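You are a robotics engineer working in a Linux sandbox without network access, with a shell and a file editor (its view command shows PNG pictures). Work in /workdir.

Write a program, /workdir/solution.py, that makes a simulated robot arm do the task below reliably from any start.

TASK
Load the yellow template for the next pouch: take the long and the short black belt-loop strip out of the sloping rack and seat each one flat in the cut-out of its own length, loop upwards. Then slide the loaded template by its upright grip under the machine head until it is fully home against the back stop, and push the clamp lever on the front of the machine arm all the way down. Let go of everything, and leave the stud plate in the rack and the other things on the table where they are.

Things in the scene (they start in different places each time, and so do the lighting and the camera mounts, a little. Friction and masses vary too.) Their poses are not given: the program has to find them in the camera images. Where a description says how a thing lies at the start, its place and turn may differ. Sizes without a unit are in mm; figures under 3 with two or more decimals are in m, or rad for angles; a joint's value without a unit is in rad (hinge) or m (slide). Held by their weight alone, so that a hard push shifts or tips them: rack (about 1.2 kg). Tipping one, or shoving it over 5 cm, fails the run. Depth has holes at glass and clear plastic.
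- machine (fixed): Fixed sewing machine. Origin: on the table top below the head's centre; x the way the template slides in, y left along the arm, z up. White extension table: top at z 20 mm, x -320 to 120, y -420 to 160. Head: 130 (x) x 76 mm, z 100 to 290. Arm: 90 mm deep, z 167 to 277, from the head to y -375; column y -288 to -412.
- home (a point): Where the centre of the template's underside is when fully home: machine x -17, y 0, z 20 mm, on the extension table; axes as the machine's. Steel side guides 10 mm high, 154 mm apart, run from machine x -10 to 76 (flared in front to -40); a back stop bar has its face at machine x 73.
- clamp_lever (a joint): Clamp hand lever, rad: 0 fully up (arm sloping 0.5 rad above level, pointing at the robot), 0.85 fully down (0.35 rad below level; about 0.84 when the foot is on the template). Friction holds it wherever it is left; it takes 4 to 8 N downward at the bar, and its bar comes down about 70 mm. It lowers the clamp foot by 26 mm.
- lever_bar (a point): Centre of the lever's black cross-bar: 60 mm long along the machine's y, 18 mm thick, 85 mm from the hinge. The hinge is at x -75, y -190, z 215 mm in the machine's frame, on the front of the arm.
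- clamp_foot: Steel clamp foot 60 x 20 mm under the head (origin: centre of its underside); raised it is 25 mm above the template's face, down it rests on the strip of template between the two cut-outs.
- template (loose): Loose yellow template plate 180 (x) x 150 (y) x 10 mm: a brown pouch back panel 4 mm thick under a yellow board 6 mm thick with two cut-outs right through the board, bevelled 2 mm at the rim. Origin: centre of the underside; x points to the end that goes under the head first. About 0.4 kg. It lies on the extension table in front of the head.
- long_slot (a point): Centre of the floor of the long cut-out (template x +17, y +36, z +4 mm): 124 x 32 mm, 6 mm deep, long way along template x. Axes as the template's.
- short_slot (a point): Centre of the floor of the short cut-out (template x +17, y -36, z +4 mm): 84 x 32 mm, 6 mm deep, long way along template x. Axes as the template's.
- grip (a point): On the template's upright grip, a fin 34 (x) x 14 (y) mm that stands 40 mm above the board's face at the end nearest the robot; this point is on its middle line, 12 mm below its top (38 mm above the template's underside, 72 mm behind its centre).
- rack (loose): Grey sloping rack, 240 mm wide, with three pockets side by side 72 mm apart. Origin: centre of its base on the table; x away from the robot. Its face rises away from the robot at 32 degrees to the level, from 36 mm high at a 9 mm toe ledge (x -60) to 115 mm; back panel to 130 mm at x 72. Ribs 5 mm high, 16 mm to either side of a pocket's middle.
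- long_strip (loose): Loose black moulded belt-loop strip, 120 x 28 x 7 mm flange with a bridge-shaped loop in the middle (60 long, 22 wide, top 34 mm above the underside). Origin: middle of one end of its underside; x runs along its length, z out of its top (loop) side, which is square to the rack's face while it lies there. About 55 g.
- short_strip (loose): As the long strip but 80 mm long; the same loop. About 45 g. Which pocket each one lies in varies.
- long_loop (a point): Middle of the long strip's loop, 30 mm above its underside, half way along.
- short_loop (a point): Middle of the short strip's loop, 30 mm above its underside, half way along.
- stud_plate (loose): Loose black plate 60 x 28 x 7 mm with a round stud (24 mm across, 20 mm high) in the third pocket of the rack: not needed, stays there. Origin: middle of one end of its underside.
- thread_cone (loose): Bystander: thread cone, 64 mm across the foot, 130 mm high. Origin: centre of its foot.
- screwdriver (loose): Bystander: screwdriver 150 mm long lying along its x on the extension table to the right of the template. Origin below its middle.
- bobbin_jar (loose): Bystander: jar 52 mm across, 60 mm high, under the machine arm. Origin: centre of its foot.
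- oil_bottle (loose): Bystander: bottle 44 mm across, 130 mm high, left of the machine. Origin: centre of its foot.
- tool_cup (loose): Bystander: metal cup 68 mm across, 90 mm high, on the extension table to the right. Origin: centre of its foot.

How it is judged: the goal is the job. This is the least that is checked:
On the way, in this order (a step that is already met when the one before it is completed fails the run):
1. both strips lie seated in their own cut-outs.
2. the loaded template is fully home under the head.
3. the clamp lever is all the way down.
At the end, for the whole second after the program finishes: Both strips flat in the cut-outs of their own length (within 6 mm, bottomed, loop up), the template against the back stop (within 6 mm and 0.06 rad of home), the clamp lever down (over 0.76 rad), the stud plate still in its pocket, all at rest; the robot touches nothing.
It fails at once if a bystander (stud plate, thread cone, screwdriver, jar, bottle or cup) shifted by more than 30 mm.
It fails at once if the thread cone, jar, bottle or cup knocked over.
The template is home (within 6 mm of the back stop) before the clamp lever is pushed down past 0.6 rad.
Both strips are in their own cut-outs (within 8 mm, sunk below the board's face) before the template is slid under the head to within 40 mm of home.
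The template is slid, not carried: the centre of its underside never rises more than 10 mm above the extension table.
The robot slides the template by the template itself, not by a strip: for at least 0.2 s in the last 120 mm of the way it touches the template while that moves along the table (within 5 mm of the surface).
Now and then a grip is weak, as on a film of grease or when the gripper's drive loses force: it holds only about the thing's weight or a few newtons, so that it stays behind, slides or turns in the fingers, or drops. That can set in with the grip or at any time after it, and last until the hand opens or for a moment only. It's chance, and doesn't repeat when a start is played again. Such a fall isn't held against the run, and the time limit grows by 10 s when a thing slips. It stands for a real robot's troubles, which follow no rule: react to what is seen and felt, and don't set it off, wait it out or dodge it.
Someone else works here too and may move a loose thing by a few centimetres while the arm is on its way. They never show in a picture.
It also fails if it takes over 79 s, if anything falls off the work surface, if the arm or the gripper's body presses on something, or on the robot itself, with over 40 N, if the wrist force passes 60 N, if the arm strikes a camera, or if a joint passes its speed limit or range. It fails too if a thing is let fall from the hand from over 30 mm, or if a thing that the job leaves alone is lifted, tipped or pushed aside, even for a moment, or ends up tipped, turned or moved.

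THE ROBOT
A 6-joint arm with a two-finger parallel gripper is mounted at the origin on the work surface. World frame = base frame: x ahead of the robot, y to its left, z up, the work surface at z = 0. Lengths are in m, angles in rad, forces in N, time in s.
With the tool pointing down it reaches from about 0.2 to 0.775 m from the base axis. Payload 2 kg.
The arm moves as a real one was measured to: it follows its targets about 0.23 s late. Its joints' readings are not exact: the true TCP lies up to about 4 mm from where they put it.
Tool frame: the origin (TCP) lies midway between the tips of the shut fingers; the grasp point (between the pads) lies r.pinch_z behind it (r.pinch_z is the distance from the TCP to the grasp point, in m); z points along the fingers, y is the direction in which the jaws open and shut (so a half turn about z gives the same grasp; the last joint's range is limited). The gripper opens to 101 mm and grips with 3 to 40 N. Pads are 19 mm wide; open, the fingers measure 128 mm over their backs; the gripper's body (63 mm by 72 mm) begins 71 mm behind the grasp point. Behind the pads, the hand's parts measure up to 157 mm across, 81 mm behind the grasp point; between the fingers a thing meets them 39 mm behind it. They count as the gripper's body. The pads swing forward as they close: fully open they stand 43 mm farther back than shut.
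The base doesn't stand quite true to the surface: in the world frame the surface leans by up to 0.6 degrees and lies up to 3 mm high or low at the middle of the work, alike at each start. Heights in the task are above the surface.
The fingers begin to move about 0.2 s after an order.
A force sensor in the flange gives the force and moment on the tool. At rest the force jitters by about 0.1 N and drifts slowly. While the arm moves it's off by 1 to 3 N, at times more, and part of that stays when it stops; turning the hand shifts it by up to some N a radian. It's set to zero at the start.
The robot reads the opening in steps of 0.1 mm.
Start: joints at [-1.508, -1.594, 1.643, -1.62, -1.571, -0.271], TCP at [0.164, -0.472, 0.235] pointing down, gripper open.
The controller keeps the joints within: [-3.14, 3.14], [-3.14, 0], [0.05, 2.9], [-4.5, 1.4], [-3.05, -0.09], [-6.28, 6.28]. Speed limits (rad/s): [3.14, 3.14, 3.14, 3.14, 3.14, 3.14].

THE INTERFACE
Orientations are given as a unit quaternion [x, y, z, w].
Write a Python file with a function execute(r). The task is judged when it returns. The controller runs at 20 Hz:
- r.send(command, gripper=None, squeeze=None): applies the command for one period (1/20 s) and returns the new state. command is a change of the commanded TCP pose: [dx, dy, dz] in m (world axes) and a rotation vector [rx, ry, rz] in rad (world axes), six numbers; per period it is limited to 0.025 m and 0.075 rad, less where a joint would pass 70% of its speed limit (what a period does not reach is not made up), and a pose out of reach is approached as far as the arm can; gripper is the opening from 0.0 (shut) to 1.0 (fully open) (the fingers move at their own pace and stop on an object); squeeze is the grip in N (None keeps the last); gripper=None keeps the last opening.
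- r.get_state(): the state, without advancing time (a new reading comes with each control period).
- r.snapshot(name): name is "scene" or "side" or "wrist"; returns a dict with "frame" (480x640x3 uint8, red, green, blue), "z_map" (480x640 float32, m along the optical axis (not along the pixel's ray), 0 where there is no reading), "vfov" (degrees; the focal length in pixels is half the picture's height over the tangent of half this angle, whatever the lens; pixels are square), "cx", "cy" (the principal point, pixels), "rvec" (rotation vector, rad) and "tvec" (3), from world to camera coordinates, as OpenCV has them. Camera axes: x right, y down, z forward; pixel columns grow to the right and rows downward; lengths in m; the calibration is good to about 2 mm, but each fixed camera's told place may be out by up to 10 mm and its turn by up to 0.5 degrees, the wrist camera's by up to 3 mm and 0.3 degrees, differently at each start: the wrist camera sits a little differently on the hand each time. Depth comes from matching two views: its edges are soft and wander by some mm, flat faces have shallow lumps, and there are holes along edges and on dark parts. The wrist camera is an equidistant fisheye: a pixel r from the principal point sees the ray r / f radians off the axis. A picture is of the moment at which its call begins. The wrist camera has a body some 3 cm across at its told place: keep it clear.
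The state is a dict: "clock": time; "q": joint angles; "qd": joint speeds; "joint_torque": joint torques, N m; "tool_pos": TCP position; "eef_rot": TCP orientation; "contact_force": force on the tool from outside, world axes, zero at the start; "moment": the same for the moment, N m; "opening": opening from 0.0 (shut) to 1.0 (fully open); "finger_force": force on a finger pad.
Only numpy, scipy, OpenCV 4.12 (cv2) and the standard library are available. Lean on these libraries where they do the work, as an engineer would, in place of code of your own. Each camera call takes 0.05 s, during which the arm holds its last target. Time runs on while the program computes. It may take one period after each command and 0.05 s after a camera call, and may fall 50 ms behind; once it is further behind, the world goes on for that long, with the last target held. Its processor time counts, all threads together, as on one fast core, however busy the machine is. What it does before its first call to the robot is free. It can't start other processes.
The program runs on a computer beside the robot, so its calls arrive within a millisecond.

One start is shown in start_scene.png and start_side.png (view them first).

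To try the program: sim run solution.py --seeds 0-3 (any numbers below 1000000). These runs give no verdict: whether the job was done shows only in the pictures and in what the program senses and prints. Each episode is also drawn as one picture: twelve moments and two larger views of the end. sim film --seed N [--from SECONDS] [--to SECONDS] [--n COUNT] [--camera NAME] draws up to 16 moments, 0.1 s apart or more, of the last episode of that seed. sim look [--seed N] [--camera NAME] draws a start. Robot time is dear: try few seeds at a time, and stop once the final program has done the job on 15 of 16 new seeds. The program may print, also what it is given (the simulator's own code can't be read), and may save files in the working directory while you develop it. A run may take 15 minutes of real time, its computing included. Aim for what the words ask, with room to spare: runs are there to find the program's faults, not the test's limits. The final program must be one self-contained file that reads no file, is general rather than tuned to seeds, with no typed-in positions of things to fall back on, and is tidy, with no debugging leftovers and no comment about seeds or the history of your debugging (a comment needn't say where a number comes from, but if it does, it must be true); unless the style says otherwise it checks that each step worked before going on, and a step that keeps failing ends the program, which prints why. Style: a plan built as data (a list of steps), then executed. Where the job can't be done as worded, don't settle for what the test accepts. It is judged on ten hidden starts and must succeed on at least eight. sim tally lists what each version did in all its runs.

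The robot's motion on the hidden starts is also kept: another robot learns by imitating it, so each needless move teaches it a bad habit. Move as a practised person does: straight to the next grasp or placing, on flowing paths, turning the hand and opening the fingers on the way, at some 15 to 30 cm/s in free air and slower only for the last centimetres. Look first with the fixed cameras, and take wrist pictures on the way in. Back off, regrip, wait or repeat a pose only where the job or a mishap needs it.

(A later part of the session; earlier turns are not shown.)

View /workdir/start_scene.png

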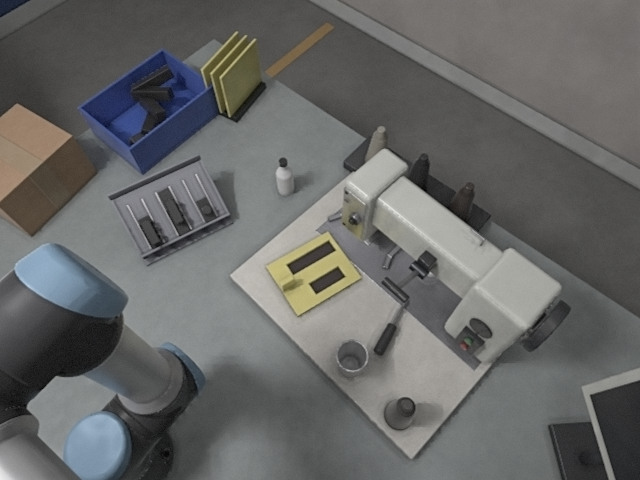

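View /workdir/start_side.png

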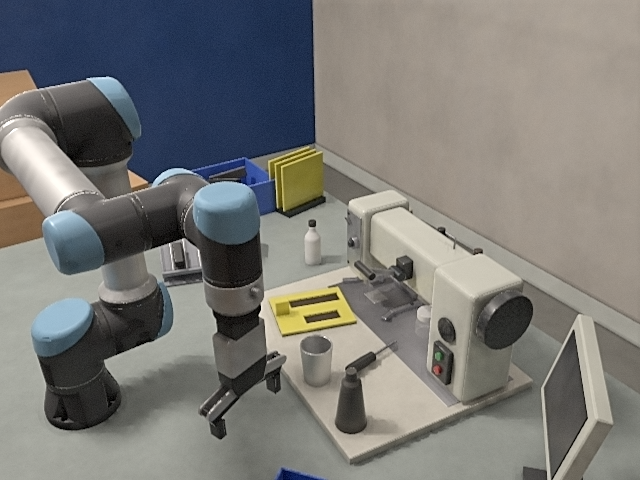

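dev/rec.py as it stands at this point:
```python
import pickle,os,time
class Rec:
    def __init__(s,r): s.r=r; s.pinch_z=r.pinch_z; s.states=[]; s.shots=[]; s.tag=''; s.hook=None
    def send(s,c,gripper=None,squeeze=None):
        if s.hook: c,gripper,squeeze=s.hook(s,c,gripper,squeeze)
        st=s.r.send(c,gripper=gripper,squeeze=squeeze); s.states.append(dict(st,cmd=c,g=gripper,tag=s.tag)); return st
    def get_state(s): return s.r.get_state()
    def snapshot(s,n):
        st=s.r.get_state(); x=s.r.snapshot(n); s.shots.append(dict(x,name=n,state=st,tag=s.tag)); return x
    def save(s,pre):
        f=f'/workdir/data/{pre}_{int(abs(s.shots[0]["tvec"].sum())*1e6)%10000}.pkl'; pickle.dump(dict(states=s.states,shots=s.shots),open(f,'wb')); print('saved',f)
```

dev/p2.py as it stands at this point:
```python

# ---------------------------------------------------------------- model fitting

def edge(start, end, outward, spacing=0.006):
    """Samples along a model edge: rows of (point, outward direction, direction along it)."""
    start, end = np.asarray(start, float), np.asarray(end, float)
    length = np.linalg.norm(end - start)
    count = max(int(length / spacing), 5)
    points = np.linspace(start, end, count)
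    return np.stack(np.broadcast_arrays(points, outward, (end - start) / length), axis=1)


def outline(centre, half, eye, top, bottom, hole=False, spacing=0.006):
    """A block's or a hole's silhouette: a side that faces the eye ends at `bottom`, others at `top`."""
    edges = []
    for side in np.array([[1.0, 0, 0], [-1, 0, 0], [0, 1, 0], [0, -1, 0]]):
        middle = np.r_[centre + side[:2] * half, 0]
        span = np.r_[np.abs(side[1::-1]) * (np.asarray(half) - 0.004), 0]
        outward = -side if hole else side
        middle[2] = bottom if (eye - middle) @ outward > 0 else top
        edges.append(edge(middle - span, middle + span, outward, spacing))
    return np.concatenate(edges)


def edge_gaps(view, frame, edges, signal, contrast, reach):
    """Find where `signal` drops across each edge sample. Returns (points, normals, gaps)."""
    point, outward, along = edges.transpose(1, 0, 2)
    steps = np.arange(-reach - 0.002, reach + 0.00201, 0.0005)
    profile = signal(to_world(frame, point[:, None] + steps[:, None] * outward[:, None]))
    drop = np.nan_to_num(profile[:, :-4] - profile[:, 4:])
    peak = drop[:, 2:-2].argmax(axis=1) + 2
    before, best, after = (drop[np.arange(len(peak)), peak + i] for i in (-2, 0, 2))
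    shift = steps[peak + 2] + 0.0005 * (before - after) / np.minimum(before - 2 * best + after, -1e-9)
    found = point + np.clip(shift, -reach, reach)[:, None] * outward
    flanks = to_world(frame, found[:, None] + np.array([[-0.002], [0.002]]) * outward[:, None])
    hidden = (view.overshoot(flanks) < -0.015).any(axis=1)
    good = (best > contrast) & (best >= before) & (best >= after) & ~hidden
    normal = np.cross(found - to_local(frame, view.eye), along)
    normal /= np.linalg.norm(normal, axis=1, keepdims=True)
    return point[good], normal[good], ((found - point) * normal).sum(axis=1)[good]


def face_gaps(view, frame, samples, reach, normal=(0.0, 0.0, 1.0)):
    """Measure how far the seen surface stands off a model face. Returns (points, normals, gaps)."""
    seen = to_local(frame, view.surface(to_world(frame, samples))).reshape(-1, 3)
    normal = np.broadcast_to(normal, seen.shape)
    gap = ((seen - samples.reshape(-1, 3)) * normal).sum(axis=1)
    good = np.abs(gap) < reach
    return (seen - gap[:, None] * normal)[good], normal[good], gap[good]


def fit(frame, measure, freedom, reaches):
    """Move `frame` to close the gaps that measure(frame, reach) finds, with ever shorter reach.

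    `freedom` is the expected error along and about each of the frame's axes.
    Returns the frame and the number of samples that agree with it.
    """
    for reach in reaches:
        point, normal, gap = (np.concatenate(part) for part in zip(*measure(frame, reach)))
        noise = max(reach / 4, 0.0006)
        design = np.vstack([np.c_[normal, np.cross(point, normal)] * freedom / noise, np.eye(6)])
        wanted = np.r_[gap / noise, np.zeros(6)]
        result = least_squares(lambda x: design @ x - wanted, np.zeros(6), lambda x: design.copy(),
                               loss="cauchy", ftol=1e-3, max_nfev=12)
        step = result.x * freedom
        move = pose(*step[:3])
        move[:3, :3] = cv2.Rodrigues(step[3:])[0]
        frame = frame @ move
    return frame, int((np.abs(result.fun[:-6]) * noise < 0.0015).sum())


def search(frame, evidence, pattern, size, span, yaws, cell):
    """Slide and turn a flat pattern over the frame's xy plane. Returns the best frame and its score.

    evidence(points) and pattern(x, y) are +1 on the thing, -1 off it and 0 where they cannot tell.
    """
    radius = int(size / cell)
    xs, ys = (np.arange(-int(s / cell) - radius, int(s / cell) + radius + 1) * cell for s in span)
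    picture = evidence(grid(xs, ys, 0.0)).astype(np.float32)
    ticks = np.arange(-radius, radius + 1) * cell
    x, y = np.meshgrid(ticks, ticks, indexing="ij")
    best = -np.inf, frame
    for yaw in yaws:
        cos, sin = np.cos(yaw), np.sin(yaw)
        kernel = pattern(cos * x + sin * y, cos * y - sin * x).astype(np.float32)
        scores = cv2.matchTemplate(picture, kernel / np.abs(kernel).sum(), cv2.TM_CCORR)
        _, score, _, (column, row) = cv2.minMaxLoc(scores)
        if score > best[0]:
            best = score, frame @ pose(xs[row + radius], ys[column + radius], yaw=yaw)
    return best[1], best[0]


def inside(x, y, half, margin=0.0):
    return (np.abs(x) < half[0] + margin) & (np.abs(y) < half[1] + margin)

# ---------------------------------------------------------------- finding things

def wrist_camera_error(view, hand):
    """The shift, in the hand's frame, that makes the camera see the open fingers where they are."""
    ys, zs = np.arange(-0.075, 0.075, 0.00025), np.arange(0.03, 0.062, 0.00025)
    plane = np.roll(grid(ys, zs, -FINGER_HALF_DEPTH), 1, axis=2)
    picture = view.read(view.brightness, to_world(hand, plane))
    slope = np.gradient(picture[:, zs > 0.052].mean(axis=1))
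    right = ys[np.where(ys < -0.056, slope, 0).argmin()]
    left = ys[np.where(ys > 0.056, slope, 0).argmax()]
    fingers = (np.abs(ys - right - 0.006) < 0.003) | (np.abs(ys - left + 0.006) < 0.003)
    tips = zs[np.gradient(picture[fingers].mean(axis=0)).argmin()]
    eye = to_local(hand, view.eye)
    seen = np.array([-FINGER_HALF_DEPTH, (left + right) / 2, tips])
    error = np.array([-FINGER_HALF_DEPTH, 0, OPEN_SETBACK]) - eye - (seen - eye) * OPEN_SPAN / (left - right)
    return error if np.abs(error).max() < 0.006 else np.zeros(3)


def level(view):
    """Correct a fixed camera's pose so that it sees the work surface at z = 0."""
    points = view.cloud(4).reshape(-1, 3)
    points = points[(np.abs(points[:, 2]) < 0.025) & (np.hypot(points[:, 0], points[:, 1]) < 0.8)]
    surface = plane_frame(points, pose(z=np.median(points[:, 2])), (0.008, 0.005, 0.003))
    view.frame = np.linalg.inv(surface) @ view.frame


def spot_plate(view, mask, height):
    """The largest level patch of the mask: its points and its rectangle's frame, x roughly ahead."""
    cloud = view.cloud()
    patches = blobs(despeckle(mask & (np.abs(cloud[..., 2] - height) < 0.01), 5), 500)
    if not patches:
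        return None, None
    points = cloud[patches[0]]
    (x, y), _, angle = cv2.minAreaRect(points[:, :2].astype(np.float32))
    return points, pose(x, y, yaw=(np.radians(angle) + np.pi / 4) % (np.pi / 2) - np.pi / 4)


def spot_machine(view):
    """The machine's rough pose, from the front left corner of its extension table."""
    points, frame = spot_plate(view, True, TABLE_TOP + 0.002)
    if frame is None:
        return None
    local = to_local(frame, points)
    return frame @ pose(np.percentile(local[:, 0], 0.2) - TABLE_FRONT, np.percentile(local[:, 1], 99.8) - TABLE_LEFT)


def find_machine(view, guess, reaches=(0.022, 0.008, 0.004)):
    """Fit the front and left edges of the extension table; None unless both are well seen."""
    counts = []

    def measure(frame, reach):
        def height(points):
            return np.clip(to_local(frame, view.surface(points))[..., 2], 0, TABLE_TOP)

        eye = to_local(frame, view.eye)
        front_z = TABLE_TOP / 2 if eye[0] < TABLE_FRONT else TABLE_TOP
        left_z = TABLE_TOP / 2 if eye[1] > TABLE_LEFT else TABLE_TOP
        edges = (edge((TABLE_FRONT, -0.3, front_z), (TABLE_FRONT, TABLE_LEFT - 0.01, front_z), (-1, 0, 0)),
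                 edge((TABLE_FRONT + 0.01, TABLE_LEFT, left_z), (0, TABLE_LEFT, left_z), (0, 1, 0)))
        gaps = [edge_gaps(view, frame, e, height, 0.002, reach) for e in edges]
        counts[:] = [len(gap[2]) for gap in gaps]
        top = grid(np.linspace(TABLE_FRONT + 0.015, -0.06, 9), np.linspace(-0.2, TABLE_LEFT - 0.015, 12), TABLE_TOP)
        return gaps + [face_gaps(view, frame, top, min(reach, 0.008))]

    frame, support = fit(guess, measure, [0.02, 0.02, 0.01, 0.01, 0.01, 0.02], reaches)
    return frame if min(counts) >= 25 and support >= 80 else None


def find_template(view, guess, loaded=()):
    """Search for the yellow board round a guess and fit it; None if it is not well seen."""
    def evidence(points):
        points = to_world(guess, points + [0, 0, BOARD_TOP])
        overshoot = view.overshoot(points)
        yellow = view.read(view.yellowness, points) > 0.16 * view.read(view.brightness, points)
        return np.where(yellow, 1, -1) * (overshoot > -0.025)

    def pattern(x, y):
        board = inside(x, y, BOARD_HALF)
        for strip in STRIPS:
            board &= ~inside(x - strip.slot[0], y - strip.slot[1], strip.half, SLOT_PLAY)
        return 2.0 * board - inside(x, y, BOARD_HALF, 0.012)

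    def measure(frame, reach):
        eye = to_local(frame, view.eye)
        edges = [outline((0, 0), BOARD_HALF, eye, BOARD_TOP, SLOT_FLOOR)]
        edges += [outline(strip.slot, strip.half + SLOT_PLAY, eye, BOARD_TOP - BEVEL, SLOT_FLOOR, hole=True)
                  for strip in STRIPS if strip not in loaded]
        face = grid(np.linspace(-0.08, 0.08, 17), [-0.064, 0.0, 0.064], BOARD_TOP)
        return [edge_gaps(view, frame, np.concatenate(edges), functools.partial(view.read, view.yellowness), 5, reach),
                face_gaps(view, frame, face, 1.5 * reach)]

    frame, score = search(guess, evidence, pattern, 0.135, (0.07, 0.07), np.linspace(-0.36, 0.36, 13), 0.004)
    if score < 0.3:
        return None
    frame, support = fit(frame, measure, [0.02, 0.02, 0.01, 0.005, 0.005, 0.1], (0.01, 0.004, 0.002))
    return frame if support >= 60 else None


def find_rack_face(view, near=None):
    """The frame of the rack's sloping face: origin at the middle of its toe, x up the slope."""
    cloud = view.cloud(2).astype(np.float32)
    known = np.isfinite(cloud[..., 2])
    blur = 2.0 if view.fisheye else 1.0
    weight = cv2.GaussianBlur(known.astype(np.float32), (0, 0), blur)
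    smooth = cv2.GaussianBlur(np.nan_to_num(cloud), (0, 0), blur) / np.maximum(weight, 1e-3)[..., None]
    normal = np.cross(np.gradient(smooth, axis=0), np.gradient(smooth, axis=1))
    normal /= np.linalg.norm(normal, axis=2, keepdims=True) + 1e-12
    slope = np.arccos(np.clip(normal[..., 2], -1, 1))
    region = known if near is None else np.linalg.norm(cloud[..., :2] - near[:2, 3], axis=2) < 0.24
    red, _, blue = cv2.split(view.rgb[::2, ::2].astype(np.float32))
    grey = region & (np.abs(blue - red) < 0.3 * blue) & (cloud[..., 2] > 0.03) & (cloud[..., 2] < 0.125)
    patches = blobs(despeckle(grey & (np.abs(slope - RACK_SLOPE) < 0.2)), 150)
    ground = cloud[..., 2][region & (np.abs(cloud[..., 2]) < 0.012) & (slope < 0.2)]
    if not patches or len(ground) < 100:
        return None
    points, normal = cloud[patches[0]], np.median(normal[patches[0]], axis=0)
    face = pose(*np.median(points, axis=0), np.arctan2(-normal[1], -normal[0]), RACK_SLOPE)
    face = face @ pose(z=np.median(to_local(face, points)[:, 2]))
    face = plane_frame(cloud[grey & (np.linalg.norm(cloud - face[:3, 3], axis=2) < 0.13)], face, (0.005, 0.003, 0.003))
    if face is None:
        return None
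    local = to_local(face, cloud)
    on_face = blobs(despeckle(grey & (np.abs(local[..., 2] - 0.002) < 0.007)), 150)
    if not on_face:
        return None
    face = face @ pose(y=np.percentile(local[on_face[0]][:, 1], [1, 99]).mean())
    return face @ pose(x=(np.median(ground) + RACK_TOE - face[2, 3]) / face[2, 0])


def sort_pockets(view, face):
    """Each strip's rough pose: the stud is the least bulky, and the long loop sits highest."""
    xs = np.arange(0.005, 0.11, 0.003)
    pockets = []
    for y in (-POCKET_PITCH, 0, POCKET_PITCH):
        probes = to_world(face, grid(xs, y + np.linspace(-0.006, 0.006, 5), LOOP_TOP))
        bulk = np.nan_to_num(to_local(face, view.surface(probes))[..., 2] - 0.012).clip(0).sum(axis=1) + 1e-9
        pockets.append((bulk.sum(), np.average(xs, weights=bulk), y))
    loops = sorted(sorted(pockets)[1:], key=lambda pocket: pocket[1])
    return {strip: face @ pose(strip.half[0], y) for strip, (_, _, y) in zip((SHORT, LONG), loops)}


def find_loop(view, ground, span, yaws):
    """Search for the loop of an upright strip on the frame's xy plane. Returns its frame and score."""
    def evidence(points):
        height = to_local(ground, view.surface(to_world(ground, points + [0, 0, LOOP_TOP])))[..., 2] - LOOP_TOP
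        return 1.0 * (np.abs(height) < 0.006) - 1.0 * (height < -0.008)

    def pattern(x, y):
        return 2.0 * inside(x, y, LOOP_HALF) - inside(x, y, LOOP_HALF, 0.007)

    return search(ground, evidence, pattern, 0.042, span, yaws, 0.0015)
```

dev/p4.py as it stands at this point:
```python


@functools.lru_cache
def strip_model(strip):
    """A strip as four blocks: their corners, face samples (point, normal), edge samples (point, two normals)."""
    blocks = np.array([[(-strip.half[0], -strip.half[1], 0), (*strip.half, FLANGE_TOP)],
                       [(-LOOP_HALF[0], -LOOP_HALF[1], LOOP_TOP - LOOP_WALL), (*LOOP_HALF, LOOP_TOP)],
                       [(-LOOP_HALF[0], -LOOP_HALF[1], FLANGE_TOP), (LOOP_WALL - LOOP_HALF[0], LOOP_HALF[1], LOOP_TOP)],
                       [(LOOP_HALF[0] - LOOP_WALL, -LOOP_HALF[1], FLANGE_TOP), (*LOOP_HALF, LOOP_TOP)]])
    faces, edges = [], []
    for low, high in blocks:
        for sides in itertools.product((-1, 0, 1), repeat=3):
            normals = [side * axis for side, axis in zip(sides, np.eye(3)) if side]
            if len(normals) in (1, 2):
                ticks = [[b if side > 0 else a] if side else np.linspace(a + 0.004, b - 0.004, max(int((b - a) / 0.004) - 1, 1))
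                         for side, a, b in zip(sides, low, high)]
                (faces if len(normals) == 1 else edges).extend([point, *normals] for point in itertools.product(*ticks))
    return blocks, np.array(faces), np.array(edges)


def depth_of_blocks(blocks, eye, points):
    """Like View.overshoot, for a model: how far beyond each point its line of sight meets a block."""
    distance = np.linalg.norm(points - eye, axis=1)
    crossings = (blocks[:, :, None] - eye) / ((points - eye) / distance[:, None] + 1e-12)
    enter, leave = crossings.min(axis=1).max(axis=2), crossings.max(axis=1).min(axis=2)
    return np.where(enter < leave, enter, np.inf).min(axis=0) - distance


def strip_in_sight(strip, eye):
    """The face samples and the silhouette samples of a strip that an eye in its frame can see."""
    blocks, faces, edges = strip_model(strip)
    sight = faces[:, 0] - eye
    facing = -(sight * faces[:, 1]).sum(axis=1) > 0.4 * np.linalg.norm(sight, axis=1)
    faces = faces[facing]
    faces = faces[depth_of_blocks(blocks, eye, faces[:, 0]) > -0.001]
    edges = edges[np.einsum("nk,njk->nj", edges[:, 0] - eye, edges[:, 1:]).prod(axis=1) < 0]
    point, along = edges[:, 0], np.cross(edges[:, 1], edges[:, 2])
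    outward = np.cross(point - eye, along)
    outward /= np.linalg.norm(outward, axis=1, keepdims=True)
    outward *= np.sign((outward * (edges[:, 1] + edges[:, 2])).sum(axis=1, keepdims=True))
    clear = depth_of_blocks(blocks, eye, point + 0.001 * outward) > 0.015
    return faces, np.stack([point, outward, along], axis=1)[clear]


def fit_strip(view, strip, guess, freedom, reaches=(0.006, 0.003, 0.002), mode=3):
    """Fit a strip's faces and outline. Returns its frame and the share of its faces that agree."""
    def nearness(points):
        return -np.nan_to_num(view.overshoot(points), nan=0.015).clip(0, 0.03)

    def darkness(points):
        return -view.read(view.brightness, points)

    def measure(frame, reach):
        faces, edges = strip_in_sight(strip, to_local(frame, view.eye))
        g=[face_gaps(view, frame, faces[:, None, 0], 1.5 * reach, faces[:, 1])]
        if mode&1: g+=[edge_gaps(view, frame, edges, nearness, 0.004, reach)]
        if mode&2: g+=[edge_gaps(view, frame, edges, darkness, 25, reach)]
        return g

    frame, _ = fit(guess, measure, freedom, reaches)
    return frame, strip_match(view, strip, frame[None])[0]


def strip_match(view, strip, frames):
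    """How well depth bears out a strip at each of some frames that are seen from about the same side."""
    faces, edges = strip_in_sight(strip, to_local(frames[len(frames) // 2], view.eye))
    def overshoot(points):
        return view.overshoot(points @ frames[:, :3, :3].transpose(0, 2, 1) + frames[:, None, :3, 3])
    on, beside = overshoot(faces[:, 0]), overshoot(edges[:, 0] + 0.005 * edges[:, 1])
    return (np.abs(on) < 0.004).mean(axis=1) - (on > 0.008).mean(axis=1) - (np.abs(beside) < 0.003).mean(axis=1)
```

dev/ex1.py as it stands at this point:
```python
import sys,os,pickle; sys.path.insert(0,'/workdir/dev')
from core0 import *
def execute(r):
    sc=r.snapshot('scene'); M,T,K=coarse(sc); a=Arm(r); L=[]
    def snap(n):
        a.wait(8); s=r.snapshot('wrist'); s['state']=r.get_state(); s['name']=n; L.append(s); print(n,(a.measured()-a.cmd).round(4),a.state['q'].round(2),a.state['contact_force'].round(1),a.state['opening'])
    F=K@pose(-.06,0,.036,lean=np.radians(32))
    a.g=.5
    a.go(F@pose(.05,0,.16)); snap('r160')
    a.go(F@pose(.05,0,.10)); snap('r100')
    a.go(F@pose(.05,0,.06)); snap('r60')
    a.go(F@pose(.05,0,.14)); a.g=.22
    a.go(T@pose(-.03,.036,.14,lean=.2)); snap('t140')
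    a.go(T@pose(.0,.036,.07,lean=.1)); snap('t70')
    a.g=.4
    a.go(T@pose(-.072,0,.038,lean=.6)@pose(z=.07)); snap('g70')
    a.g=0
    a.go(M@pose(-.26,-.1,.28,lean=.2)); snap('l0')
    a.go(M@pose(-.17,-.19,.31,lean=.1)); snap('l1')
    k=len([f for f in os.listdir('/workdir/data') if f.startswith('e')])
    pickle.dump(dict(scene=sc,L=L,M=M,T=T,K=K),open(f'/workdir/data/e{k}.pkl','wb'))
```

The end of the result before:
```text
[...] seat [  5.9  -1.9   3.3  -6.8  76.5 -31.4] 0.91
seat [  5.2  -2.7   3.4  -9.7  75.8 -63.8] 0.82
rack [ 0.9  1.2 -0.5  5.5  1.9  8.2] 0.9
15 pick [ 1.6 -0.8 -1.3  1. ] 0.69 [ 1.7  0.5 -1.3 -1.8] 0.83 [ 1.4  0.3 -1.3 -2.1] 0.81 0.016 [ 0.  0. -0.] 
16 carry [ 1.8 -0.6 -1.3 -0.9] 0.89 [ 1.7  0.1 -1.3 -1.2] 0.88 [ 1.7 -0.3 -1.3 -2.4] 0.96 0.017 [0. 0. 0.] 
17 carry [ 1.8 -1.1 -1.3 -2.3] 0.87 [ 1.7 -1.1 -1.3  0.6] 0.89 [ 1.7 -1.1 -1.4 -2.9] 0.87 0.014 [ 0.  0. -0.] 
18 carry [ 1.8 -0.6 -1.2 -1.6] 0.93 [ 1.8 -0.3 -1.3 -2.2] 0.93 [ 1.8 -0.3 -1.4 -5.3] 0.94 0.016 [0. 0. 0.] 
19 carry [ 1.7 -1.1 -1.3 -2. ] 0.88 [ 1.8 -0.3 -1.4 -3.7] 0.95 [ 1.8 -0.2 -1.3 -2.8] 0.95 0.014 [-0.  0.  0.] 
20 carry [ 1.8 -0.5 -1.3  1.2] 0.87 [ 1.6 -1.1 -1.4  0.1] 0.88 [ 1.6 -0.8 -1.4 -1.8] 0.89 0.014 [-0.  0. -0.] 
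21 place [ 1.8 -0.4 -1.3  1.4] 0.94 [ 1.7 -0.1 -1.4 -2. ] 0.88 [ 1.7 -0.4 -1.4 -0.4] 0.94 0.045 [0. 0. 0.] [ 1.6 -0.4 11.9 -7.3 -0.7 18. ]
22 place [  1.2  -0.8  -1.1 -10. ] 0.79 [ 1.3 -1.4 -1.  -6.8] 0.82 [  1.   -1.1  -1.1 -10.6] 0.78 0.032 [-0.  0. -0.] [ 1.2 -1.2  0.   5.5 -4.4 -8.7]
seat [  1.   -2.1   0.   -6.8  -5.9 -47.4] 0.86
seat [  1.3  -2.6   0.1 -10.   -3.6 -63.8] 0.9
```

```bash
cd /workdir; cat > dev/head.py <<'E'
"""Load two belt-loop strips into the template, slide it under the sewing head and close the clamp.

The scene camera gives rough poses; wrist pictures taken on the way in refine them by fitting models
of the parts. PLAN, at the end, lists the steps. Each step checks its result, and a failed check sends
the plan back to the step that can mend it. Lengths are in m, angles in rad, forces in N.
"""
import collections
import dataclasses
import functools
import itertools

import cv2
import numpy as np
from scipy import ndimage
from scipy.interpolate import BPoly
from scipy.optimize import least_squares
from scipy.spatial.transform import Rotation

cv2.setNumThreads(1)


@dataclasses.dataclass(frozen=True)
class Strip:
    """A kind of strip. Its frame is at the middle of its underside, x along it, z out of the loop."""
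    name: str
    half: tuple  # half length and half width of the flange
    slot: tuple  # centre of its cut-out in the template's frame


SHORT = Strip("short strip", (0.040, 0.014), (0.017, -0.036))
LONG = Strip("long strip", (0.060, 0.014), (0.017, 0.036))
STRIPS = (SHORT, LONG)
FLANGE_TOP, LOOP_TOP, LOOP_WALL, LOOP_HALF = 0.007, 0.034, 0.007, (0.030, 0.011)

# The rack.
RACK_SLOPE, RACK_TOE, POCKET_PITCH = np.radians(32), 0.036, 0.072

# The template, in its own frame.
BOARD_HALF, BOARD_TOP = (0.090, 0.075), 0.010
SLOT_FLOOR, SLOT_PLAY, BEVEL = 0.004, 0.002, 0.002
FIN, FIN_WIDTH = (-0.072, 0.0, 0.038), 0.014

# The machine, in its own frame.
TABLE_TOP, TABLE_FRONT, TABLE_LEFT = 0.020, -0.320, 0.160
HOME_X, GUIDE_MOUTH = -0.017, -0.040
HINGE, LEVER_LENGTH, BAR_RADIUS = (-0.075, -0.190, 0.215), 0.085, 0.009
LEVER_RISE, LEVER_DOWN = 0.5, 0.84

# The hand. It leans back towards the robot to keep its body clear of the sewing head.
FULL_OPENING, OPEN_SPAN, OPEN_SETBACK, FINGER_HALF_DEPTH = 0.101, 0.128, 0.043, 0.0068
STRIP_LEAN, FIN_LEAN, LEVER_LEAN = 0.2, 0.45, 0.1
STRIP_SQUEEZE, FIN_SQUEEZE = 14.0, 25.0
FINGER_PLAY = 0.022  # how much wider than a part the fingers open

# Motion.
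PERIOD, SMOOTHING, LAG = 0.05, 4, 0.25
TRAVEL, SLIDE, CAREFUL, CREEP = 0.28, 0.15, 0.08, 0.015
ACCELERATION, BRAKING = 0.8, 0.45
TURN_RADIUS = 0.25  # a turn counts as a move of its angle times this
LOOK_INTERVAL, LOOK_RANGE = 0.3, 0.17
TRIES = 4

E
python3 - <<'E'
import re
p1=open('dev/p1.py').read(); p1=p1[p1.index('# ------'):]
p2=open('dev/p2.py').read(); p4=open('dev/p4.py').read(); p3=open('dev/p3.py').read()
p2=p2.replace('strip.half + SLOT_PLAY','np.add(strip.half, SLOT_PLAY)')
p2=p2.replace('''        def height(points):
            return np.clip(to_local(frame, view.surface(points))[..., 2], 0, TABLE_TOP)''','''        def raised(points):
            return np.tanh((to_local(frame, view.surface(points))[..., 2] - TABLE_TOP / 2) / 0.004)''').replace('e, height, 0.002, reach','e, raised, 0.3, reach')
p2=p2.replace('''    ground = cloud[..., 2][region & (np.abs(cloud[..., 2]) < 0.012) & (slope < 0.2)]
    if not patches or len(ground) < 100:
        return None
''','''    floor = cloud[region & (np.abs(cloud[..., 2]) < 0.014) & (slope < 0.2)][::3]
    if not patches or len(floor) < 100:
        return None
    floor = plane_frame(floor, pose(z=np.median(floor[:, 2])), (0.005, 0.003))
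''')
p2=p2.replace('''    if face is None:
        return None
    local = to_local(face, cloud)''','''    if face is None or floor is None:
        return None
    across = np.cross(face[:3, 2], floor[:3, 2])
    across /= -np.linalg.norm(across) * np.sign(-across @ face[:3, 1])
    face[:3, :2] = np.c_[np.cross(across, face[:3, 2]), across]
    local = to_local(face, cloud)''').replace('''    across /= -np.linalg.norm(across) * np.sign(-across @ face[:3, 1])''','''    across /= np.linalg.norm(across)''')
p2=p2.replace('''(np.median(ground) + RACK_TOE - face[2, 3]) / face[2, 0])''','''(RACK_TOE - offset(floor, face)[2]) / np.sin(RACK_SLOPE))''')
p4=p4.replace(', mode=3','').replace('''        g=[face_gaps(view, frame, faces[:, None, 0], 1.5 * reach, faces[:, 1])]
        if mode&1: g+=[edge_gaps(view, frame, edges, nearness, 0.004, reach)]
        if mode&2: g+=[edge_gaps(view, frame, edges, darkness, 25, reach)]
        return g
''','''        return [face_gaps(view, frame, faces[:, None, 0], 1.5 * reach, faces[:, 1]),
                edge_gaps(view, frame, edges, nearness, 0.004, reach),
                edge_gaps(view, frame, edges, darkness, 25, reach)]
''').replace('''    def overshoot(points):
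        return view.overshoot(points @ frames[:, :3, :3].transpose(0, 2, 1) + frames[:, None, :3, 3])
''','''
    def overshoot(points):
        return view.overshoot(points @ frames[:, :3, :3].transpose(0, 2, 1) + frames[:, None, :3, 3])

''')
more='''

def find_standing_strip(view, strip, guess, span, yaws):
    """Find an upright strip near a guess and in the same plane; None if it is not well seen."""
    frame, score = find_loop(view, guess, span, yaws)
    if score < 0.55:
        return None
    frame, match = fit_strip(view, strip, frame, [0.005, 0.003, 0.005, 0.002, 0.005, 0.002])
    return frame if match > 0.45 else None


def find_racked_strip(view, strip, guess):
    """Find a strip that rests against the rack's toe, even if the rack has moved; None if it is not there."""
    face = find_rack_face(view, guess)
    if face is None:
        return None
    pocket = face @ pose(strip.half[0], offset(face, guess)[1])
    frame = find_standing_strip(view, strip, pocket, (0.01, 0.07), [0.0])
    return frame if frame is not None and abs(offset(pocket, frame)[0]) < 0.01 else None


def find_held_strip(view, strip, guess):
    """Fit the strip between the fingers, where it can slide or turn about y; None if it is not there."""
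    freedom = [0.005, 0.0001, 0.005, 0.0002, 0.1, 0.0002]
    frame, match = fit_strip(view, strip, guess, freedom)
    if match < 0.65:
        shifts = grid(np.linspace(-0.02, 0.02, 9), np.linspace(-0.015, 0.005, 5), 0.0).reshape(-1, 3)[:, [0, 2, 1]]
        turned = (guess @ pose(z=LOOP_TOP, lean=lean) @ pose(z=-LOOP_TOP) for lean in np.linspace(-0.72, 0.72, 13))
        _, start = max((best_placing(view, strip, turn, to_world(turn, shifts)) for turn in turned), key=lambda b: b[0])
        frame, match = max((frame, match), fit_strip(view, strip, start, freedom), key=lambda f: f[1])
    return frame if match > 0.4 else None


def best_placing(view, strip, turn, origins):
    """The best match, and its frame, among strips turned like `turn` at the given origins."""
    frames = np.tile(turn, (len(origins), 1, 1))
    frames[:, :3, 3] = origins
    matches = strip_match(view, strip, frames)
    return matches.max(), frames[matches.argmax()]


def height_map(view, centre, cell=0.004, reach=0.22):
    """The highest point seen in each cell of a square round `centre`, as an array of points; z is NaN if none."""
    ticks = np.arange(-reach, reach, cell)
    cells = grid(centre[0] + ticks, centre[1] + ticks, np.nan)
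    points = view.cloud().reshape(-1, 3)
    points = points[(np.abs(points[:, :2] - centre[:2]) < reach - cell).all(axis=1) & (points[:, 2] < 0.14)]
    index = np.rint((points[:, :2] - cells[0, 0, :2]) / cell).astype(int)
    np.fmax.at(cells[..., 2], tuple(index.T), points[:, 2])
    return cells


def find_fallen_strip(view, strip, centre, rack_face, other):
    """Search round `centre` for a strip lying any way up, on the level or on the rack; None if not seen."""
    cells = height_map(view, centre)
    heights = cells[..., 2]
    heights = heights[tuple(ndimage.distance_transform_edt(np.isnan(heights), return_indices=True)[1])]
    raised = (ndimage.white_tophat(heights, 11) > 0.013) & np.isfinite(cells[..., 2])
    tops = cells[raised & (np.indices(raised.shape).sum(axis=0) % 2 == 0)]
    tops = tops[np.linalg.norm(tops - to_world(other, np.array([0, 0, LOOP_TOP])), axis=1) > 0.02]
    on_rack = inside(*(to_local(rack_face, tops)[:, :2] - [0.07, 0]).T, (0.09, 0.13))
    rests = ((0.0, (0, 0, LOOP_TOP)), (np.pi, (0, 0, 0)),
             (SIDE_ROLL, (0, strip.half[1], FLANGE_TOP / 2)), (-SIDE_ROLL, (0, -strip.half[1], FLANGE_TOP / 2)))
    starts = []
    for ground, points in ((np.eye(4), tops[~on_rack]), (rack_face, tops[on_rack])):
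        for (roll, top), yaw in itertools.product(rests, np.arange(0, np.pi, np.pi / 12)):
            turn = ground @ pose(yaw=yaw, roll=roll)
            if len(points):
                starts.append(best_placing(view, strip, turn, points - turn[:3, :3] @ top))
    starts = sorted(starts, key=lambda start: -start[0])[:10]
    fits = [fit_strip(view, strip, start, [0.01, 0.01, 0.01, 0.1, 0.1, 0.15], (0.008, 0.006, 0.003, 0.002))
            for _, start in starts]
    fits = [found for found in fits if found[1] > 0.5 and np.linalg.norm(offset(other, found[0])[:3]) > 0.02]
    return max(fits, key=lambda found: found[1])[0] if fits else None


def lever_bar(machine, angle):
    """The centre of the lever's bar at a lever angle, with the machine's axes."""
    rise = LEVER_RISE - angle
    return machine @ pose(HINGE[0] - LEVER_LENGTH * np.cos(rise), HINGE[1], HINGE[2] + LEVER_LENGTH * np.sin(rise))


def find_lever_angle(view, machine):
    """The lever's angle, from the depth of its bar on either side of the stem; None if it is not seen."""
    angles = np.arange(-0.1, 1.0, 0.02)
    along = np.array([(0, side * y, 0) for side in (-1, 1) for y in np.linspace(0.01, 0.025, 6)])
    axes = np.array([to_world(lever_bar(machine, angle), along) for angle in angles])
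    misses = np.linalg.norm(view.surface(axes) - axes, axis=2) - BAR_RADIUS
    agreement = np.nan_to_num(np.exp(-(misses / 0.004) ** 2) * (view.overshoot(axes) < 0)).mean(axis=1)
    if agreement.max() < 0.3:
        return None
    return np.average(angles, weights=agreement * (agreement > 0.6 * agreement.max()))
'''
job='''
# ---------------------------------------------------------------- the job

class StepFailed(Exception):
    """A step's check did not pass. `resume` names a step to go back to, if not the usual one."""

    def __init__(self, reason, resume=None):
        super().__init__(reason)
        self.resume = resume


def require(found, what):
    if found is None:
        raise StepFailed(f"cannot see the {what}")
    return found


def distance(frame, other):
    return np.linalg.norm(frame[:3, 3] - other[:3, 3])


def facing_out(frame):
    """A strip is the same end for end: the one of its two frames whose x points away from the robot."""
    return frame if frame[:2, 0] @ frame[:2, 3] > 0 else frame @ pose(yaw=np.pi)


class Job:
    """The plan's steps, and what is known so far about where things are."""

    def __init__(self, robot):
        self.robot = robot
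        self.arm = Arm(robot)
        self.mount = self.camera_error = None
        self.machine = self.template = self.rack_face = None
        self.strips = {}  # where each strip was last seen
        self.racked, self.seated, self.lost = set(STRIPS), set(), set()
        self.held = None  # the frame of what the fingers hold, in the hand's frame
        self.way_out = []  # control frames that lead the next move clear of the last place

    # ------------------------------------------------------------ shared skills

    def look(self):
        """A wrist picture, and the hand's frame at that moment."""
        view = View(self.robot.snapshot("wrist"), fisheye=True)
        hand = view.frame @ np.linalg.inv(self.mount)
        view.frame[:3, 3] += hand[:3, :3] @ self.camera_error
        return view, hand

    def see_template(self, view):
        """Update the template's and, where its table's edges show, the machine's frame."""
        template = find_template(view, self.template, self.seated)
        if template is not None:
            self.template = template
        machine = find_machine(view, self.machine)
        if machine is not None:
            self.machine = machine
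        return template is not None

    def slot(self, strip):
        return self.template @ pose(*strip.slot, SLOT_FLOOR)

    def watcher(self, observe, goal, check=None):
        """A stop function for Arm.sweep that calls observe() now and then once the hand nears goal()."""
        due = 0.0

        def watch():
            nonlocal due
            if self.arm.state["clock"] >= due and distance(self.arm.hand, goal()) < LOOK_RANGE:
                observe()
                due = self.arm.state["clock"] + LOOK_INTERVAL
            return check and check()
        return watch

    def approach(self, route, observe, what, check=None):
        """Fly route() while observe() updates it, and end with a picture that confirms its last frame."""
        way_out, self.way_out = self.way_out, []
        self.arm.sweep(lambda: way_out + route(), TRAVEL, CAREFUL, self.watcher(observe, lambda: route()[-1], check))
        for _ in range(3):
            aim = route()[-1]
            if observe() and distance(aim, route()[-1]) < 0.004:
                return
            self.arm.move(route()[-1], SLIDE, stop=check)
            self.arm.wait(LAG, check)
        raise StepFailed(f"cannot get a steady view of the {what}")

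    def feeler(self, direction, limit):
        """A stop function that is true once the force against `direction` has grown by `limit`."""
        start = self.arm.force
        return lambda: (start - self.arm.force) @ direction > limit

    def lower_onto(self, grasp, what):
        """Bring the open fingers down round a part; back off if they land on something."""
        bump = self.feeler(-grasp[:3, 2], 12.0)
        if self.arm.move(grasp, CAREFUL, stop=bump) or self.arm.wait(LAG, bump):
            self.arm.halt(self.arm.hand)
            self.arm.move(self.arm.hand @ pose(z=0.04), SLIDE)
            raise StepFailed(f"the fingers bumped into something at the {what}")

    def close_on(self, width, squeeze, what):
        """Close the fingers, and make sure that they hold a part of this width firmly."""
        arm = self.arm
        for _ in range(2):
            arm.set_fingers(0.0, squeeze)
            arm.wait(0.9, lambda: arm.state["finger_force"] > 0.6 * squeeze)
            arm.wait(PERIOD)
            fits = abs(arm.gap - width) < 0.003
            if fits and arm.state["finger_force"] > 0.4 * squeeze:
                return
            self.release(width)
            if not fits:
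                break
        raise StepFailed(f"no firm grip on the {what}")

    def release(self, width):
        self.arm.set_fingers(width + FINGER_PLAY)
        self.arm.wait(0.8, lambda: self.arm.gap > width + 0.5 * FINGER_PLAY)

    # ------------------------------------------------------------ steps

    def survey(self):
        """Find everything with the scene camera, and check the wrist camera against the fingers."""
        wrist = View(self.robot.snapshot("wrist"), fisheye=True)
        self.mount = np.linalg.inv(self.arm.hand) @ wrist.frame
        self.camera_error = wrist_camera_error(wrist, self.arm.hand)
        view = View(self.robot.snapshot("scene"), fisheye=False)
        level(view)
        self.machine = require(find_machine(view, require(spot_machine(view), "machine")), "machine's table edges")
        _, board = spot_plate(view, view.yellowness > 0.16 * view.brightness, TABLE_TOP + BOARD_TOP)
        self.template = require(find_template(view, require(board, "template") @ pose(z=TABLE_TOP)), "template")
        self.rack_face = require(find_rack_face(view), "rack")
        self.strips = sort_pockets(view, self.rack_face)

    def pick(self, strip):
        """Grip a strip by its loop, in the rack or wherever a mishap left it."""
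        if strip in self.seated:
            return
        if strip in self.lost:
            self.recover(strip)

        def observe():
            view, _ = self.look()
            if strip in self.racked:
                found = find_racked_strip(view, strip, self.strips[strip])
            else:
                found = find_standing_strip(view, strip, self.strips[strip], (0.04, 0.04), np.linspace(-0.3, 0.3, 11))
            if found is not None:
                self.strips[strip] = found
            return found is not None

        def grasp(height=0.0):
            return self.strips[strip] @ pose(z=0.014 + height, lean=STRIP_LEAN)

        self.arm.set_fingers(2 * LOOP_HALF[1] + FINGER_PLAY)
        standoff = np.clip(distance(self.arm.command, grasp()), 0.045, 0.14)
        try:
            self.approach(lambda: [grasp(standoff), grasp(0.045)], observe, strip.name)
            self.lower_onto(grasp(), strip.name)
            self.close_on(2 * LOOP_HALF[1], STRIP_SQUEEZE, strip.name)
        except StepFailed:
            self.lost.add(strip)
            raise
        self.racked.discard(strip)
        self.held = np.linalg.inv(grasp()) @ self.strips[strip]
        self.way_out = [grasp(0.08), pose(z=0.04) @ grasp(0.08)]

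    def recover(self, strip):
        """Look for a lost strip from above the place where it was last seen."""
        arm, centre = self.arm, self.strips[strip][:3, 3]
        other = self.strips[LONG if strip is SHORT else SHORT]
        bearing = coords(arm.command)[3]
        arm.set_fingers(FULL_OPENING)
        for back, side in ((0.0, 0.0), (0.03, -0.07), (0.03, 0.07)):
            arm.move(pose(*centre[:2], 0.18, bearing) @ pose(-back, side, lean=STRIP_LEAN), TRAVEL)
            arm.wait(LAG)
            view, _ = self.look()
            found = find_fallen_strip(view, strip, centre, self.rack_face, other)
            if found is not None:
                break
        self.strips[strip] = facing_out(require(found, f"lost {strip.name}"))
        print("found", coords(self.strips[strip]).round(3))
        if found[2, 2] < 0.7:
            raise StepFailed(f"the {strip.name} has fallen over")
        self.racked.discard(strip)
        self.lost.discard(strip)

    def seat(self, strip):
        """Carry the strip to its cut-out, lower it to the floor, let go and see that it lies flat."""
        if strip in self.seated:
            return
        arm = self.arm

        def check():
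            if arm.gap < LOOP_HALF[1] * 1.5:
                arm.halt()
                self.lost.add(strip)
                raise StepFailed(f"the {strip.name} slipped out of the fingers")
            self.strips[strip] = arm.hand @ self.held

        def observe():
            view, hand = self.look()
            found = find_held_strip(view, strip, hand @ self.held)
            if found is not None:
                self.held = np.linalg.inv(hand) @ found
            return self.see_template(view) and found is not None

        def goal(height=0.0):
            """The hand's frame for the strip this far above its seat, level if the hand may lean so."""
            lean = -coords(self.held)[4]
            tilt = np.clip(lean, 0.05, 0.8) - lean
            resting = pose(z=height + strip.half[0] * abs(np.sin(tilt)), lean=tilt)
            return self.slot(strip) @ resting @ np.linalg.inv(self.held)

        standoff = np.clip(0.6 * distance(arm.command, goal()), 0.05, 0.14)
        route = [standoff, 0.03]
        for _ in range(3):
            self.approach(lambda: [goal(height) for height in route], observe, "strip and its cut-out", check)
            arm.move(goal(0.008), CAREFUL, 2 * CREEP, check)
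            touch = self.feeler(-self.template[:3, 2], 7.0)
            if arm.move(goal(), 2 * CREEP, stop=touch) or arm.wait(LAG + 0.1, touch):
                arm.halt(arm.hand)
            check()
            if offset(goal(), arm.hand)[2] < 0.002:
                break
            route = [0.014]
        self.release(2 * LOOP_HALF[1])
        self.way_out = [pose(z=0.08) @ arm.command] * 2
        self.seated.add(strip)
        view, _ = self.look()
        self.see_template(view)
        self.check_seat(view, strip)

    def check_seat(self, view, strip):
        slot = self.slot(strip)
        found, match = fit_strip(view, strip, slot, [0.005, 0.005, 0.005, 0.02, 0.05, 0.02])
        error = offset(slot, found)
        self.strips[strip] = found
        if match < 0.4 or error[2] > 0.0018 or np.abs(error[:2]).max() > 0.006:
            self.seated.discard(strip)
            if match < 0.4:
                self.lost.add(strip)
            raise StepFailed(f"the {strip.name} does not lie flat in its cut-out", resume=f"pick the {strip.name}")

    def grip_template(self):
        """Take the template by its fin, and see that both strips are still seated."""
        arm = self.arm

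        def grasp(height=0.0):
            return self.template @ pose(*FIN, lean=FIN_LEAN) @ pose(z=height - self.robot.pinch_z)

        arm.set_fingers(FIN_WIDTH + FINGER_PLAY)
        self.approach(lambda: [grasp(0.08), grasp(0.04)], lambda: self.see_template(self.look()[0]), "template")
        view, _ = self.look()
        self.see_template(view)
        for strip in STRIPS:
            self.check_seat(view, strip)
        self.lower_onto(grasp(), "template's grip")
        self.close_on(FIN_WIDTH, FIN_SQUEEZE, "template's grip")
        self.held = np.linalg.inv(grasp()) @ self.template

    def slide_home(self):
        """Square the template up in front of the guides and slide it in until the back stop is felt."""
        arm = self.arm
        grip = self.held

        def give_up(reason):
            arm.halt(arm.hand)
            self.template = arm.hand @ self.held
            self.release(FIN_WIDTH)
            raise StepFailed(reason)

        def observe():
            view, hand = self.look()
            self.template = hand @ self.held
            if self.see_template(view):
                self.held = np.linalg.inv(hand) @ self.template

        def check():
            if arm.gap < FIN_WIDTH / 2 or distance(grip, self.held) > 0.008:
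                give_up("the template slipped in the fingers")
            if np.linalg.norm(arm.force - free) > 25.0:
                give_up("the template jammed")

        def goal(x):
            """The hand's frame for the template square on the machine's middle line, in its own plane."""
            line = offset(start, self.machine @ pose(x, 0, TABLE_TOP))
            slip = offset(grip, self.held)
            return start @ pose(line[0], line[1], 0.0005, line[3] - slip[3]) @ pose(-slip[0], -slip[1]) @ np.linalg.inv(grip)

        start, free = arm.command @ grip, arm.force
        x, y, _, yaw, _, _ = offset(self.machine, start)
        if abs(y) + BOARD_HALF[0] * abs(yaw) > 0.006:
            x = min(x, GUIDE_MOUTH - BOARD_HALF[0] - 0.02)
        near = max(x, HOME_X - 0.006)
        stations = [x, x, x, x + 0.5 * (near - x), near]
        watch = self.watcher(observe, lambda: arm.hand, check)
        arm.sweep(lambda: [goal(station) for station in stations], SLIDE, CREEP, watch)
        stop = self.feeler(self.machine[:3, 0], 5.0)
        felt = arm.move(goal(HOME_X + 0.007), CREEP, stop=stop) or arm.wait(LAG, stop)
        if not felt:
            give_up("the back stop was not felt")
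        arm.halt(arm.hand)
        self.template = arm.hand @ self.held
        self.release(FIN_WIDTH)
        self.way_out = [arm.command @ pose(z=0.12)]

    def over_lever(self, angle, height=0.0):
        return lever_bar(self.machine, angle) @ pose(z=BAR_RADIUS + height, lean=LEVER_LEAN)

    def reach_lever(self):
        """Rise to just above the lever's bar, seeing on the way that the template stayed home."""
        arm = self.arm
        errors = []

        def observe():
            view, _ = self.look()
            template, machine = find_template(view, self.template, self.seated), find_machine(view, self.machine)
            if machine is not None:
                self.machine = machine
                if template is not None:
                    self.template = template
                    errors.append(offset(machine @ pose(HOME_X), template))
            return machine is not None and find_lever_angle(view, machine) is not None

        def shut_when_clear():
            if offset(self.machine, arm.hand)[2] > 0.1:
                arm.set_fingers(0.0, STRIP_SQUEEZE)

        def route():
            beside = self.over_lever(0, 0.06) @ pose(-0.05, 0.15, lean=0.15)
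            return [beside, self.over_lever(0, 0.09), self.over_lever(0, 0.02)]

        self.approach(route, observe, "clamp lever", shut_when_clear)
        error = np.median(errors, axis=0) if errors else None
        print("home", [(e * 1000).round(1)[[0, 1, 3]] for e in errors])
        if error is None or np.hypot(*error[:2]) > 0.0045 or abs(error[3]) > 0.05:
            self.way_out = route()[1::-1]
            raise StepFailed("the template was not seen to be home")

    def press_lever(self):
        """Push the bar down along its arc until it stops, lift off and see that it is down."""
        arm = self.arm
        down = -self.machine[:3, 2]
        arm.move(self.over_lever(0, 0.004), CAREFUL, CAREFUL)
        stop = self.feeler(down, 15.0)
        stopped = any(arm.move(self.over_lever(angle), CAREFUL, speed, stop)
                      for angle, speed in ((0.0, CAREFUL), (0.25, CAREFUL), (0.5, CAREFUL), (LEVER_DOWN - 0.08, CREEP)))
        if stopped or arm.move(self.over_lever(LEVER_DOWN + 0.08), CREEP, stop=stop) or arm.wait(LAG, stop):
            arm.halt(arm.hand)
        arm.move(pose(z=0.05) @ arm.hand, SLIDE)
        arm.wait(LAG + 0.1)
        angle = require(find_lever_angle(self.look()[0], self.machine), "clamp lever")
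        print("lever", angle)
        if angle < LEVER_DOWN - 0.06:
            raise StepFailed(f"the lever stands at {angle:.2f} rad")

# ---------------------------------------------------------------- the plan

Step = collections.namedtuple("Step", "name action arguments back_to", defaults=((), None))

PLAN = [
    Step("survey the scene", Job.survey),
    Step("pick the short strip", Job.pick, (SHORT,)),
    Step("seat the short strip", Job.seat, (SHORT,), back_to="pick the short strip"),
    Step("pick the long strip", Job.pick, (LONG,)),
    Step("seat the long strip", Job.seat, (LONG,), back_to="pick the long strip"),
    Step("grip the template", Job.grip_template),
    Step("slide the template home", Job.slide_home, back_to="grip the template"),
    Step("reach the lever", Job.reach_lever, back_to="grip the template"),
    Step("press the lever", Job.press_lever),
]


def execute(r):
    job = Job(r)
    names = [step.name for step in PLAN]
    failures = collections.Counter()
    index = 0
    while index < len(PLAN):
        step = PLAN[index]
        try:
            step.action(job, *step.arguments)
            index += 1
        except StepFailed as failure:
            failures[step.name] += 1
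            print(f"Could not {step.name}: {failure}.")
            if failures[step.name] == TRIES:
                print(f"Stopping: that step failed {TRIES} times.")
                return
            index = names.index(failure.resume or step.back_to or step.name)
    print("Done: both strips seated, template home, lever down.")
'''
head=open('dev/head.py').read().replace('# The rack.','SIDE_ROLL = np.pi / 2 + np.arctan2(0.003, LOOP_TOP - FLANGE_TOP)  # a strip that lies on its side\n\n# The rack.').replace('(0.030, 0.011)\n\n','(0.030, 0.011)\n')
open('solution.py','w').write(head+p1+p2+p4+more+p3+job)
E
cat > dev/run.py <<'E'
import sys,traceback; sys.path[:0]=['/workdir/dev','/workdir']
import numpy as np, solution as S
from rec import Rec
np.set_printoptions(suppress=True,linewidth=200)
def execute(r,hook=None):
    r=Rec(r); r.hook=hook; r.notes=[]
    def wrap(st):
        def f(job,*a):
            r.tag=st.name.split()[0]+(a[0].name[0] if a else ''); r.job=job; n=len(r.states)
            try: st.action(job,*a)
            finally:
                F=np.array([s['contact_force'] for s in r.states[n:]] or [[0,0,0]])
                extra=(S.offset(job.slot(a[0]),job.strips[a[0]])*1000).round(1) if r.tag.startswith('seat') else ''
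                print(f"{r.tag} t={r.get_state()['clock']:.1f} dF={np.linalg.norm(F-F[0],axis=1).max():.0f}",extra)
        return st._replace(action=f)
    S.PLAN[:]=[wrap(s) for s in S.PLAN]
    try: S.execute(r)
    except Exception: traceback.print_exc(file=sys.stdout)
    r.save('r')
E
sim run dev/run.py --seeds 2-2
```

```text
seed 2: stopped at 29.61 s: the program stopped with an error, or used up its computing time (29.61 s, 0.51 s of it while the program computed)
  peaks (forces smoothed over 0.04 s; joint_speed as a share of its limit): {'wrist_N': 44.29, 'joint_speed': 0.42}
  printed:
    Traceback (most recent call last):
      File "/workdir/dev/run.py", line 19, in execute
        r.save('r')
        ~~~~~~^^^^^
      File "/workdir/dev/rec.py", line 11, in save
        f=f'/workdir/data/{pre}_{int(abs(s.shots[0]["tvec"].sum())*1e6)%10000}.pkl'; pickle.dump(dict(states=s.states,shots=s.shots),open(f,'wb')); print('saved',f)
                                                                                     ~~~~~~~~~~~^^^^^^^^^^^^^^^^^^^^^^^^^^^^^^^^^^^^^^^^^^^^^^^^^^
    OSError: [Errno 27] File too large
    survey t=0.2 dF=0 
    picks t=4.8 dF=4 
    Could not pick the short strip: cannot get a steady view of the short strip.
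    found [ 0.512  0.353  0.059  1.061  0.563 -0.004]
    picks t=8.9 dF=3 
    seats t=12.4 dF=7 [  0.2  -0.5   0.2  -3.6   0.8 -34.1]
    pickl t=15.8 dF=4 
    seatl t=19.3 dF=7 [ -0.5  -1.5  -0.1  -6.6  -4.5 -49.6]
    grip t=21.8 dF=4 
    slide t=24.7 dF=45 
    home [array([ 1.9, -0.8,  1.8])]
    reach t=26.6 dF=3 
    lever 0.8208628447032971
    press t=29.6 dF=33 
    Done: both strips seated, template home, lever down.
seed 2 drawn, picture: /workdir/pics/film_13_2.png
1 run
```

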